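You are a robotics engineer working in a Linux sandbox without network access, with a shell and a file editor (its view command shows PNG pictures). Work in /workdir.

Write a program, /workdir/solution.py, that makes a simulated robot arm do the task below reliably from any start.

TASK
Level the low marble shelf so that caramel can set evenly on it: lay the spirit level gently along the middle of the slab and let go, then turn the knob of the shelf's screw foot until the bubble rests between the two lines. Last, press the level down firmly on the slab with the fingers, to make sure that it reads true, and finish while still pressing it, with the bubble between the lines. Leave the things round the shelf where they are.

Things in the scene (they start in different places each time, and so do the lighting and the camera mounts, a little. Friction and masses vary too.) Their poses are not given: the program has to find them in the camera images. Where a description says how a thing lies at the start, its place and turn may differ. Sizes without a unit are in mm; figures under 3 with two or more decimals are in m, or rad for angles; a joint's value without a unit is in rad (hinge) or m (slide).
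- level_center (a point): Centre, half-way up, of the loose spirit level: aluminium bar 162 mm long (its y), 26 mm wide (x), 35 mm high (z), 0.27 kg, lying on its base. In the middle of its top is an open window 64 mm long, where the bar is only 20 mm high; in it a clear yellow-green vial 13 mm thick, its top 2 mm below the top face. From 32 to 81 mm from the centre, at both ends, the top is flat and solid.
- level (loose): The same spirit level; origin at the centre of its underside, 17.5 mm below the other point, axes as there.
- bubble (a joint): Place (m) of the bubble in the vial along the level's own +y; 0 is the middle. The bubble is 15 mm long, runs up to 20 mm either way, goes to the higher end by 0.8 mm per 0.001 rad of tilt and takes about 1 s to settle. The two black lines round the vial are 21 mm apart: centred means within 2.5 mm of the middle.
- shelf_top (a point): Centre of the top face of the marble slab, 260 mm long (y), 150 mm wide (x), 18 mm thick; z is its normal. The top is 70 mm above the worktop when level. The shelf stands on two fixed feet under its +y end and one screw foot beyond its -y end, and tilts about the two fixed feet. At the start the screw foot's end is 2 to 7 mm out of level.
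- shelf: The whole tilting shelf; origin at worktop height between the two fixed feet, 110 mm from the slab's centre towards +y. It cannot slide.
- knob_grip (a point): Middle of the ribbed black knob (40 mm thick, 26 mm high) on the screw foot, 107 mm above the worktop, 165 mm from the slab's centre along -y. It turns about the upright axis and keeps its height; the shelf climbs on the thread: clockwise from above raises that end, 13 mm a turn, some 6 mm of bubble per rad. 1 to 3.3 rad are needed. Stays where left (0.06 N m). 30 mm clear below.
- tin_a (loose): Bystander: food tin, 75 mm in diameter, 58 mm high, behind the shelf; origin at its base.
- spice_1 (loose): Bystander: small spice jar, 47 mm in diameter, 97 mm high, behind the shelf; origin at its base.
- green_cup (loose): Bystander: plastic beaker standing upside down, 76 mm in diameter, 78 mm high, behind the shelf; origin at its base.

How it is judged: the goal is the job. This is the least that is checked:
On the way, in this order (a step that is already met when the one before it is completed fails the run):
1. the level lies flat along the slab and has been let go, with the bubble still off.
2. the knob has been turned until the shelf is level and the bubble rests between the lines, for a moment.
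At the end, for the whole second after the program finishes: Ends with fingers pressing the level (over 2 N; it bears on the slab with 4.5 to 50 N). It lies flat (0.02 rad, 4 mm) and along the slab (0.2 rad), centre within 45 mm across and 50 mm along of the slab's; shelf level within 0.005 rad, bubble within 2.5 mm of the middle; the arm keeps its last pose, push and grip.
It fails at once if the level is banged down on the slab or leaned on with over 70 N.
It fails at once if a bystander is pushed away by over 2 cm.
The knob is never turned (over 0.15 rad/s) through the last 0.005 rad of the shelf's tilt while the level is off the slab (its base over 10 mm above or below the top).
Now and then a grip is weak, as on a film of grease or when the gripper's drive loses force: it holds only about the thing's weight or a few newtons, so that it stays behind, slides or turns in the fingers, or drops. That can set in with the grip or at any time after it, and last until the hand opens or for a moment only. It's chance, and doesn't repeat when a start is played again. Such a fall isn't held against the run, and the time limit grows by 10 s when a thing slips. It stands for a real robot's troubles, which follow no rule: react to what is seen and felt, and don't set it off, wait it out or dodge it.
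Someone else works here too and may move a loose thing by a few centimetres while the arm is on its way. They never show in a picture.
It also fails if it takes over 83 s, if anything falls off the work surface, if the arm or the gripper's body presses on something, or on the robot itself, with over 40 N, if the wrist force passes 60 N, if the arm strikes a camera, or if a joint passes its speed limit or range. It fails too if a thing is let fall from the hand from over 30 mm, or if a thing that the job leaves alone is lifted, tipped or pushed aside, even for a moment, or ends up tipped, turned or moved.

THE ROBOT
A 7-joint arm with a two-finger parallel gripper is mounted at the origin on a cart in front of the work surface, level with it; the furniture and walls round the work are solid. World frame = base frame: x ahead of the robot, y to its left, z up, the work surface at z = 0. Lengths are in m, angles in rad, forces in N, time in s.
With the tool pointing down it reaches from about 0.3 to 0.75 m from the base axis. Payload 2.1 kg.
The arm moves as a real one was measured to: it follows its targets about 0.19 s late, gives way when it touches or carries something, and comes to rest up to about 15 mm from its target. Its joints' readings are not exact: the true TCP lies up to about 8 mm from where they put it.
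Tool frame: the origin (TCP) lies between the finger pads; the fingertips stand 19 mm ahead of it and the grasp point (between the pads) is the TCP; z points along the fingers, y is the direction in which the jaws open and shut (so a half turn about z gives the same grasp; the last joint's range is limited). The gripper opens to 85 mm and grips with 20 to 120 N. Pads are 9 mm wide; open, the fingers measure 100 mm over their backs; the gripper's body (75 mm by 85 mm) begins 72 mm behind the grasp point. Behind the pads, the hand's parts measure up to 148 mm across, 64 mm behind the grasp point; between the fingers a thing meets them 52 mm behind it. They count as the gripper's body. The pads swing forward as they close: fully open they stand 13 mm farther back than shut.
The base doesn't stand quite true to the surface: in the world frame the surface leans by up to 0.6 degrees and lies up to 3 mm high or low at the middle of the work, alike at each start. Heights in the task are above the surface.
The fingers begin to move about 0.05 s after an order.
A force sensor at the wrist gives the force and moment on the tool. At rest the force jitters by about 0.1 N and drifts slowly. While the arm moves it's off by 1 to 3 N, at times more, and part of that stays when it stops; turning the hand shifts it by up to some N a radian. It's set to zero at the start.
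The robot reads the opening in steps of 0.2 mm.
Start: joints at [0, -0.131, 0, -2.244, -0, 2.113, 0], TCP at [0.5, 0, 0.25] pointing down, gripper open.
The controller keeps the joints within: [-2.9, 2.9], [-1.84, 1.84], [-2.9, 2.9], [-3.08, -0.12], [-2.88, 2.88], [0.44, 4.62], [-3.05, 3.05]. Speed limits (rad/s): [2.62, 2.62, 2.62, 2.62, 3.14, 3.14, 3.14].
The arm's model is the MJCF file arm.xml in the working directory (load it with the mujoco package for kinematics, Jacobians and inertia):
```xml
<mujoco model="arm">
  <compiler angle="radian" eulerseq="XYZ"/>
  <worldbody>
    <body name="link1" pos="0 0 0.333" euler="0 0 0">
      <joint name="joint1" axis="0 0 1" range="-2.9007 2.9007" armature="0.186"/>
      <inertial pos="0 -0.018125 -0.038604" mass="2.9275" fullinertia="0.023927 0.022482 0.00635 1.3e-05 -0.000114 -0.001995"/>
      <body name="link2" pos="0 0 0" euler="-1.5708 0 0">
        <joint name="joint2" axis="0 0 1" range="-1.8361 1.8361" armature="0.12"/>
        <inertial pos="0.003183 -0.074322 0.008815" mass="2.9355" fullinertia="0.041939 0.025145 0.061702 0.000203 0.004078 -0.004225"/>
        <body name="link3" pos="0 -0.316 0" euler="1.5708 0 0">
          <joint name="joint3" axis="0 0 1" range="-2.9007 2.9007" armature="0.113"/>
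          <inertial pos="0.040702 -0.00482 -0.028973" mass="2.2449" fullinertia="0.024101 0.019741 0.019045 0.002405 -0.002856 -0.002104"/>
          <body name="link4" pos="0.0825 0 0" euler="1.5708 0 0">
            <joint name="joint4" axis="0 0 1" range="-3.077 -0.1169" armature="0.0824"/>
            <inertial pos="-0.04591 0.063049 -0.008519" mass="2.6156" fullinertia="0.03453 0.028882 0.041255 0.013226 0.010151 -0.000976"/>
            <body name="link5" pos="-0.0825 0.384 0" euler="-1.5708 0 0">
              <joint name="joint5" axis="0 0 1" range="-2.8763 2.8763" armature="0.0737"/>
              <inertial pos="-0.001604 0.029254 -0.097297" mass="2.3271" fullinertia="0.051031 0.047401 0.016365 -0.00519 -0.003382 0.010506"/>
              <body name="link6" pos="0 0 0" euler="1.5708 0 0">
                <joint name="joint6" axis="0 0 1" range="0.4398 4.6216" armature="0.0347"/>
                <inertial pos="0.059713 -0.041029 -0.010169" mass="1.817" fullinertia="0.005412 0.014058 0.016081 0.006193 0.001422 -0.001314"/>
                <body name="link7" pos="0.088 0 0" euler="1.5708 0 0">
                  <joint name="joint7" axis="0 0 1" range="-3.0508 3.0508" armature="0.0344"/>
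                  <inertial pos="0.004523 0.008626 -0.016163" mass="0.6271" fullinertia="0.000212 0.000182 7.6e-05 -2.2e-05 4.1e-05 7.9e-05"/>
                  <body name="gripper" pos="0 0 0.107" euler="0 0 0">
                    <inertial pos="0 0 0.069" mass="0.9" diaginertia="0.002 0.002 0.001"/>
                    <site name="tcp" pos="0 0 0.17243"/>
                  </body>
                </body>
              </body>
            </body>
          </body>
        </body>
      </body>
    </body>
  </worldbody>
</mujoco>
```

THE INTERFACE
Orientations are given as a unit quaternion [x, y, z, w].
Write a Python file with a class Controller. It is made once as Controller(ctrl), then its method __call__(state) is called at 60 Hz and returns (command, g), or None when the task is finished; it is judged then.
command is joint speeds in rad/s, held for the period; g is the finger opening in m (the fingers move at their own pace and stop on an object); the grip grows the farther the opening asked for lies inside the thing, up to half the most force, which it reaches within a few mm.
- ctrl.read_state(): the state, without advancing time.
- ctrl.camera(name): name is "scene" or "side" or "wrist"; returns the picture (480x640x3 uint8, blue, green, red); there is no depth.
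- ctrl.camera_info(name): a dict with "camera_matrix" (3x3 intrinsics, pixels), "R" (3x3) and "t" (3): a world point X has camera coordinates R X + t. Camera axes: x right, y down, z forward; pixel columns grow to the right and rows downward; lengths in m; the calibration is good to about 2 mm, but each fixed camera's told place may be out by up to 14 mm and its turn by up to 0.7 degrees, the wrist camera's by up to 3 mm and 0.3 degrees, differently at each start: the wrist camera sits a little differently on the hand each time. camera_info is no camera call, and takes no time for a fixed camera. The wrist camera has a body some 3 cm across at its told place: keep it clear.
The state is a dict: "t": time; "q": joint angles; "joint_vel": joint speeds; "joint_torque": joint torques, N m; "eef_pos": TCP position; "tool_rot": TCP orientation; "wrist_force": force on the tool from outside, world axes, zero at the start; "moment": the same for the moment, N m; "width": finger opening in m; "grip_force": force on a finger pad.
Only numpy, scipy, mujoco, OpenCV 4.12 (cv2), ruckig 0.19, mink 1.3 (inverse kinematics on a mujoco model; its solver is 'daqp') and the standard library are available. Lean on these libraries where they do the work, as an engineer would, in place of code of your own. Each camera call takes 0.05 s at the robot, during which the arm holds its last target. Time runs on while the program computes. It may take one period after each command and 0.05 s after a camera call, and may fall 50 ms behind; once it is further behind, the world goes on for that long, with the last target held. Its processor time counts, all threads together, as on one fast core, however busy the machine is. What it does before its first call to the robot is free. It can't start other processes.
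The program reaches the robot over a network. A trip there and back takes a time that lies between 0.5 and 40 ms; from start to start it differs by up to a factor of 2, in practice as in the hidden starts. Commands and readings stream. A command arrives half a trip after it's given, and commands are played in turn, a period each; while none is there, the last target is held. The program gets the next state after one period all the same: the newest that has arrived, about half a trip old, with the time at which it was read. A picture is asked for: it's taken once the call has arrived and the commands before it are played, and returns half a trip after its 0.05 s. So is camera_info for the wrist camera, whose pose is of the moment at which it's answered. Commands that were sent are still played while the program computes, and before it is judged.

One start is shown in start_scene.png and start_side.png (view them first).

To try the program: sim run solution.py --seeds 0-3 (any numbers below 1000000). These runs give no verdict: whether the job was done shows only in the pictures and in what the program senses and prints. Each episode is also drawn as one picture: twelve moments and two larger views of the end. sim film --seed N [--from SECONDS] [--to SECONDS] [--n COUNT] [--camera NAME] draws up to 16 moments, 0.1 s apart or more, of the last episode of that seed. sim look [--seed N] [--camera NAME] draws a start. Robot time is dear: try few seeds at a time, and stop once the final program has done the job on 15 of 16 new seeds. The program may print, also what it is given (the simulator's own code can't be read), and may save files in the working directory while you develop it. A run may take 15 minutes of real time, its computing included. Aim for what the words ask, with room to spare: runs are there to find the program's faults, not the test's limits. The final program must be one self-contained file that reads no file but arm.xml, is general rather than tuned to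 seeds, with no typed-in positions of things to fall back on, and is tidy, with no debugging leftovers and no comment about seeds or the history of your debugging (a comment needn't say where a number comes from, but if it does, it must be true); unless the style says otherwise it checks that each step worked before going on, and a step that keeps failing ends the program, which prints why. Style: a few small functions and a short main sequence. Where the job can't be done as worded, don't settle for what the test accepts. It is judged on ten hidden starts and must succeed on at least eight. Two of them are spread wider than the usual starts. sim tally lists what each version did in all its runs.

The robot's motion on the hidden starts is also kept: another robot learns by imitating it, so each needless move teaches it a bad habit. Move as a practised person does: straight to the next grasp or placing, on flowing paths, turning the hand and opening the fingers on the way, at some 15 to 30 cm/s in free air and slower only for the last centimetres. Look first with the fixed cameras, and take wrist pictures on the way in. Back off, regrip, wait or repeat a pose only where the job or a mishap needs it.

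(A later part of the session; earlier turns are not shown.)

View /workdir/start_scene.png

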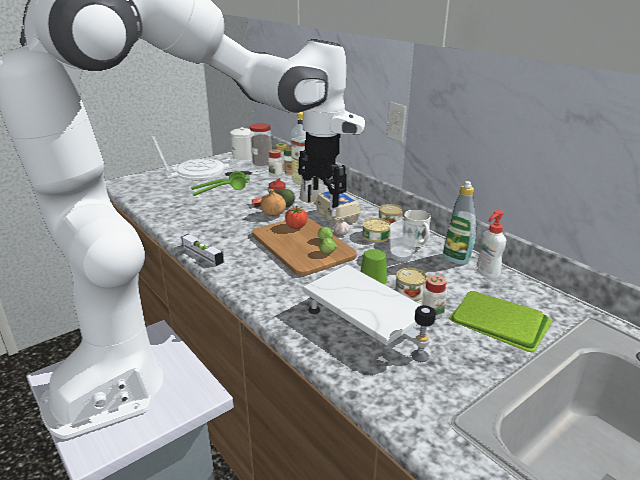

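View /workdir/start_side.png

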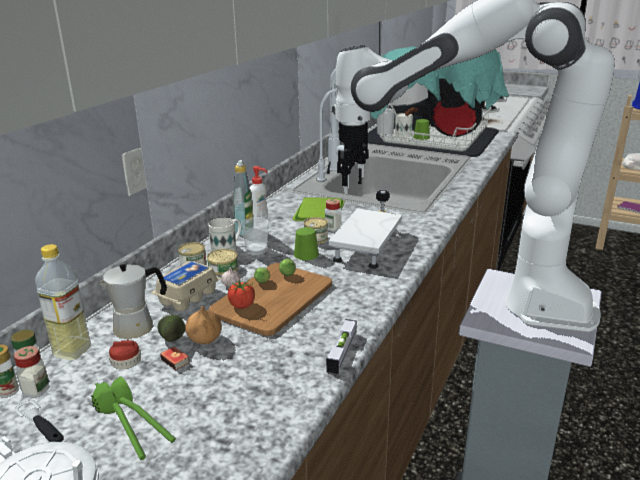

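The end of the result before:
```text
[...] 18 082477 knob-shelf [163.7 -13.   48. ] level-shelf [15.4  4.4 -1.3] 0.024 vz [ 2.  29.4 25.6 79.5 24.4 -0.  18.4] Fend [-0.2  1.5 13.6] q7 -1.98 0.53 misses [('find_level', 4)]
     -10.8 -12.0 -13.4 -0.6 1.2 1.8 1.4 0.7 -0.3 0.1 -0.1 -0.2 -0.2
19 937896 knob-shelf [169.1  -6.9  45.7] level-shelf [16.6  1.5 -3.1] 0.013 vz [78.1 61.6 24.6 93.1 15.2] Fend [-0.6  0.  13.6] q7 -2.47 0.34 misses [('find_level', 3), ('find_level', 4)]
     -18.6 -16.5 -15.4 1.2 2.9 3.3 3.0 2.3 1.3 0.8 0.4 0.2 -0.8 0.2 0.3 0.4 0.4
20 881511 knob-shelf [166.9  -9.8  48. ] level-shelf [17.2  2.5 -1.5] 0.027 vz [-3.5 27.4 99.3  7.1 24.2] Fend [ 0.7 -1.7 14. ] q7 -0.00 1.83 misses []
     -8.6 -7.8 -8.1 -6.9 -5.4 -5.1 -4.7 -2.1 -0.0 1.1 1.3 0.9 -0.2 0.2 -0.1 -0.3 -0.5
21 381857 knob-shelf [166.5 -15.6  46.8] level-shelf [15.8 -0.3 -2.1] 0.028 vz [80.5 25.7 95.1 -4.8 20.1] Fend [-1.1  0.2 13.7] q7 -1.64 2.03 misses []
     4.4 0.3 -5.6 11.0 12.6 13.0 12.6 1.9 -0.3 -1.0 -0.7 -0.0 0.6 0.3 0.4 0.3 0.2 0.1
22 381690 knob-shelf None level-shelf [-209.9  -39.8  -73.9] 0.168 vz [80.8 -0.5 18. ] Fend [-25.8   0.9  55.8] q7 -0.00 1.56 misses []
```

```bash
cd /workdir; python dev/show.py 381690 6 18; sim film --seed 22 --from 5.2 --to 12.2 --n 16 --camera side
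```

View /workdir/pics/w.png

View /workdir/pics/p.png

```text
0.00 2 find_shelf [ 0.4237 -0.1642  0.07   -1.6016 -0.    ]
0.00 2 spot_level [0.3769 0.3807 0.     2.3279 0.    ]
1.47 3 find_level [ 0.3951  0.388  -0.0049 -0.7629 -0.0001]
1.98 4 find_level [ 0.3984  0.3903 -0.0029 -0.7679 -0.0003]
2.44 5 find_level [ 0.3986  0.3902 -0.0015 -0.7679 -0.0004]
3.73 6 fit_level [ 0.3993  0.3922  0.0257 -0.7678  0.0001]
6.76 7 fit_level [ 0.3885  0.0424 -0.0061  1.707   0.0041]
6.96 8 find_level [ 0.389   0.0422 -0.0058 -1.4336 -0.0041]
7.46 9 find_level [ 0.3895  0.0449 -0.005  -1.4349 -0.0044]
7.92 10 find_level [ 0.3905  0.0468 -0.0039 -1.434  -0.0045]
9.51 11 fit_level [ 0.3944  0.0447  0.0217 -1.4229  0.0005]
picture: /workdir/pics/part_0_22.png
```

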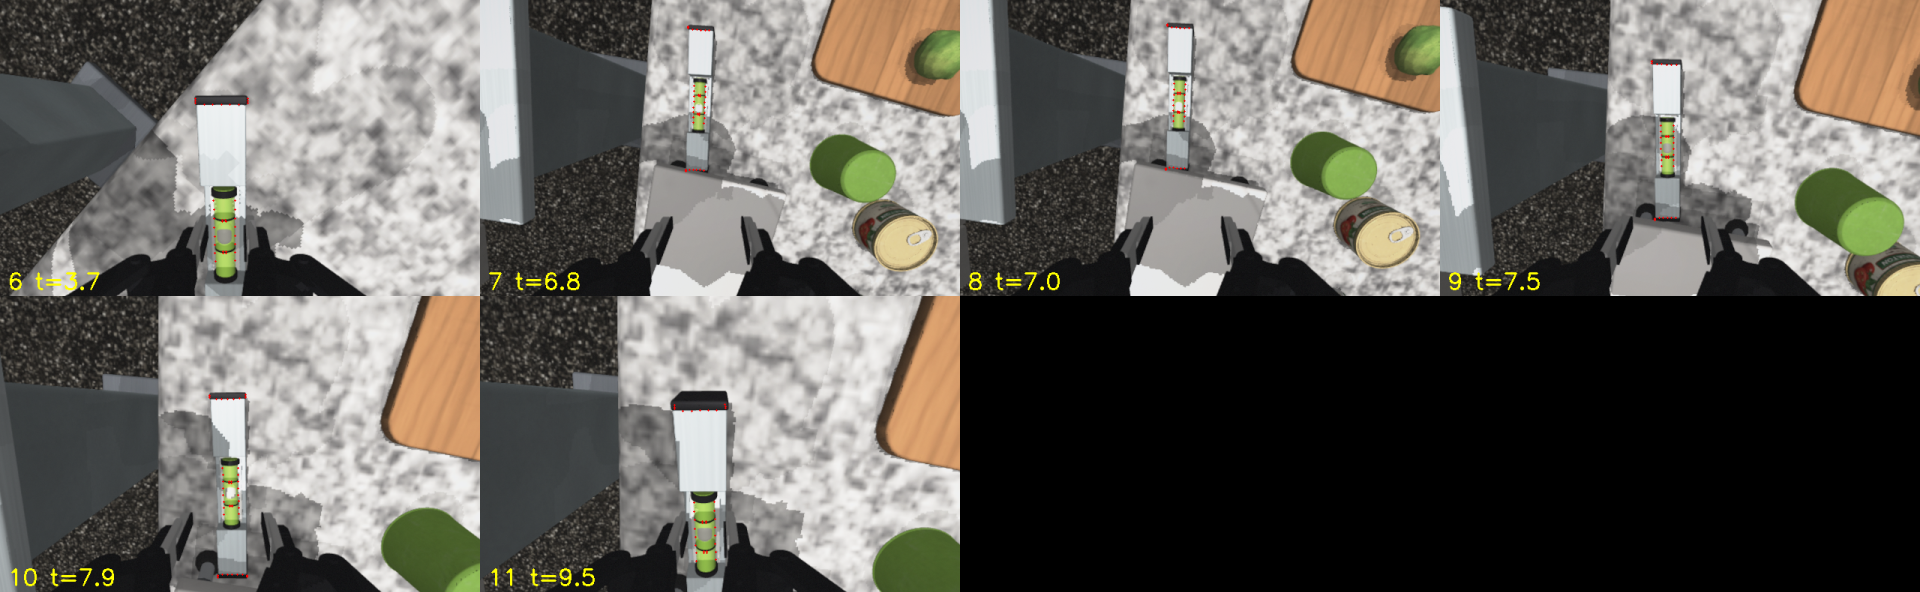

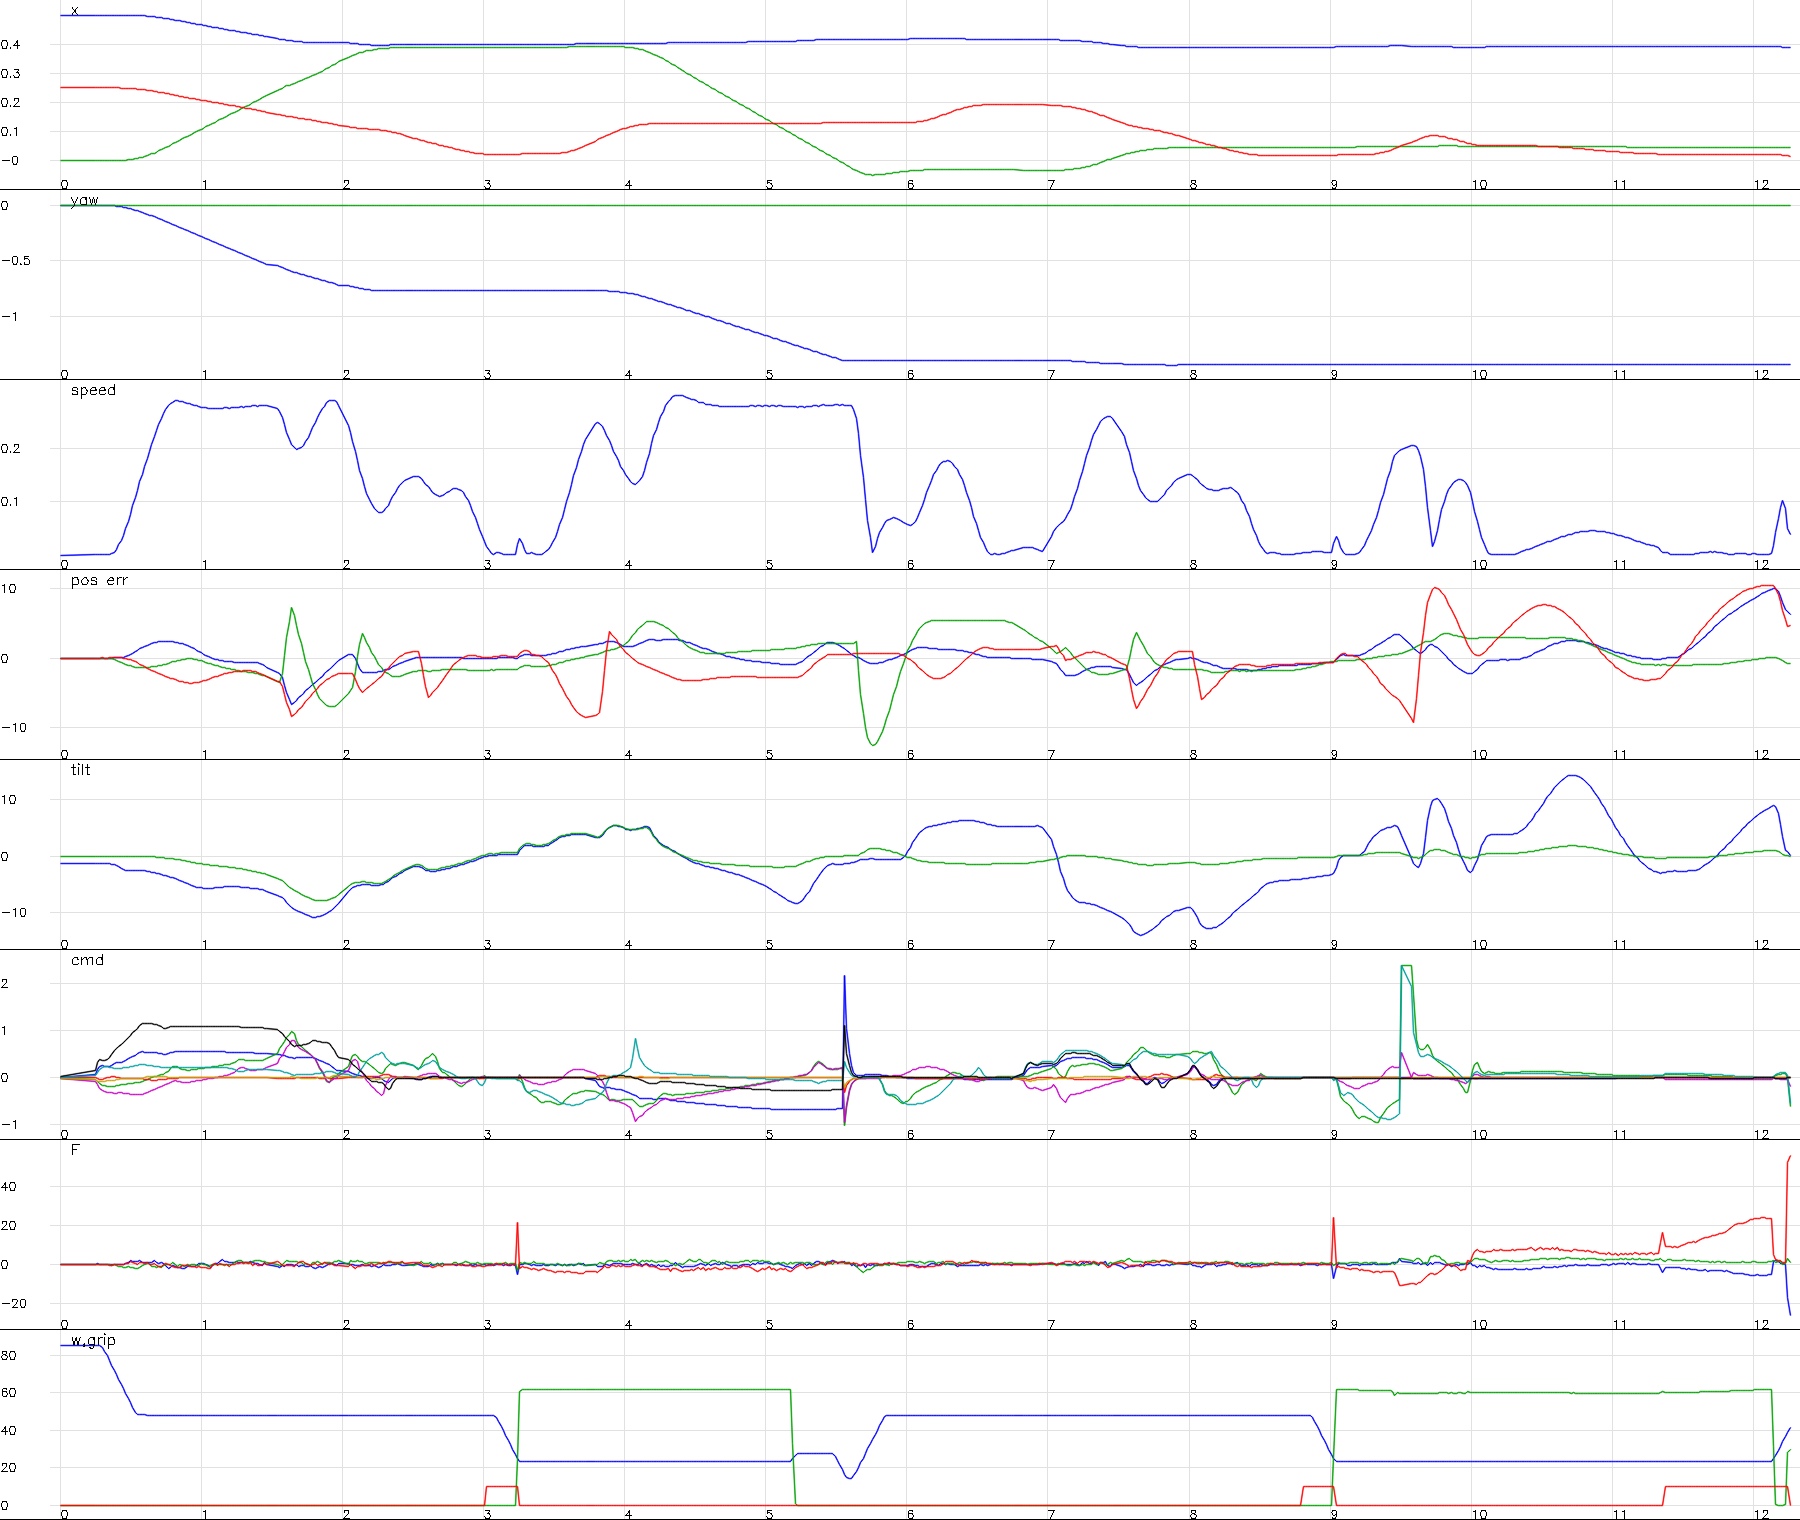

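```bash
cd /workdir; python dev/show.py 142916 3 19 | head -24; cp pics/w.png pics/a.png;  python dev/show.py 082477 3 19 | head -24
```

View /workdir/pics/a.png

View /workdir/pics/w.png

```text
0.00 2 find_shelf [ 0.4534 -0.0839  0.07   -1.34    0.    ]
0.00 2 spot_level [0.4084 0.2631 0.     0.7979 0.    ]
1.09 3 find_level None
1.60 4 find_level None
2.00 5 find_level [ 0.4212  0.2549  0.0014  0.7774 -0.0006]
2.48 6 find_level [ 0.4212  0.2541 -0.0001  0.7782 -0.0014]
3.75 7 fit_level [ 0.4229  0.2527  0.0263  0.7756 -0.0022]
5.18 8 fit_level None
6.43 9 fit_level [ 0.4447  0.0177  0.055   1.4815 -0.0038]
6.52 10 find_level [ 0.4448  0.0106  0.0673  1.4814 -0.0038]
7.02 11 find_level [0.4454 0.011  0.0651 1.4758 0.    ]
7.48 12 find_level [ 0.4466  0.0111  0.0694  1.4838 -0.0005]
8.68 13 fit_level [0.4499 0.0125 0.0685 1.4757 0.0005]
9.28 14 fit_level [ 0.4503 -0.0362  0.0991  1.6328 -0.0003]
10.88 15 find_level [ 0.4607 -0.0978  0.067  -1.3378 -0.0001]
10.88 15 read_bubble -14.8
11.18 16 find_level [ 0.4579 -0.0853  0.065  -1.3366 -0.    ]
11.18 16 read_bubble -0.4
11.49 17 find_level [ 0.4607 -0.0985  0.0678 -1.338  -0.    ]
11.49 17 read_bubble -10.1
12.29 18 find_knob [ 0.4822 -0.2439  0.1178 -1.34    0.    ]
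16.21 19 find_level [ 0.4499 -0.0948  0.0672 -1.3483  0.    ]
16.21 19 read_bubble 9.2
16.52 20 find_level [ 0.4496 -0.0949  0.0671 -1.3476  0.    ]
0.00 2 find_shelf [ 0.4573 -0.0644  0.07   -1.7016 -0.    ]
0.00 2 spot_level [0.4067 0.3304 0.     0.8308 0.    ]
1.28 3 find_level [ 0.407   0.3179 -0.0003  0.8303 -0.0004]
1.78 4 find_level None
2.18 5 find_level [ 0.4399  0.3393  0.0016  0.8226 -0.0001]
2.65 6 find_level [ 0.4404  0.3392  0.0008  0.8201 -0.0001]
4.43 7 fit_level [ 0.4397  0.3397  0.0252  0.8234 -0.0023]
6.52 8 fit_level [ 0.4892  0.2362 -0.0064  0.9396 -0.1804]
6.70 9 find_level [ 0.4839  0.2291 -0.0002  0.9924 -0.0001]
7.20 10 find_level [ 0.4843  0.2314 -0.0025  0.8766 -0.0001]
7.69 11 find_level [ 0.484   0.2312 -0.0032  0.9323 -0.0001]
9.09 12 fit_level [0.4824 0.2327 0.0232 1.113  0.0013]
10.38 13 fit_level [ 0.4587 -0.0174  0.1033  1.5188  0.0003]
12.14 14 find_level [ 0.4543 -0.0804  0.0669 -1.4954  0.0001]
13.41 15 fit_level [ 0.4547 -0.0827  0.0664  1.647  -0.0195]
13.41 16 find_level [ 0.4548 -0.0826  0.0665  1.647  -0.0196]
13.78 17 find_level [ 0.4545 -0.0825  0.0665  1.6447 -0.0196]
14.24 18 find_level [ 0.4541 -0.0822  0.0648  1.6467 -0.0196]
15.25 19 fit_level [ 0.4544 -0.0808  0.0667  1.6441 -0.0013]
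15.52 20 fit_level [ 0.454  -0.0806  0.0829  1.6498  0.0002]
17.25 21 find_level [ 0.458  -0.0781  0.067  -1.6993 -0.0002]
17.25 21 read_bubble -10.8
17.55 22 find_level [ 0.4582 -0.0784  0.0667 -1.7    -0.0003]
17.55 22 read_bubble -12.0
```

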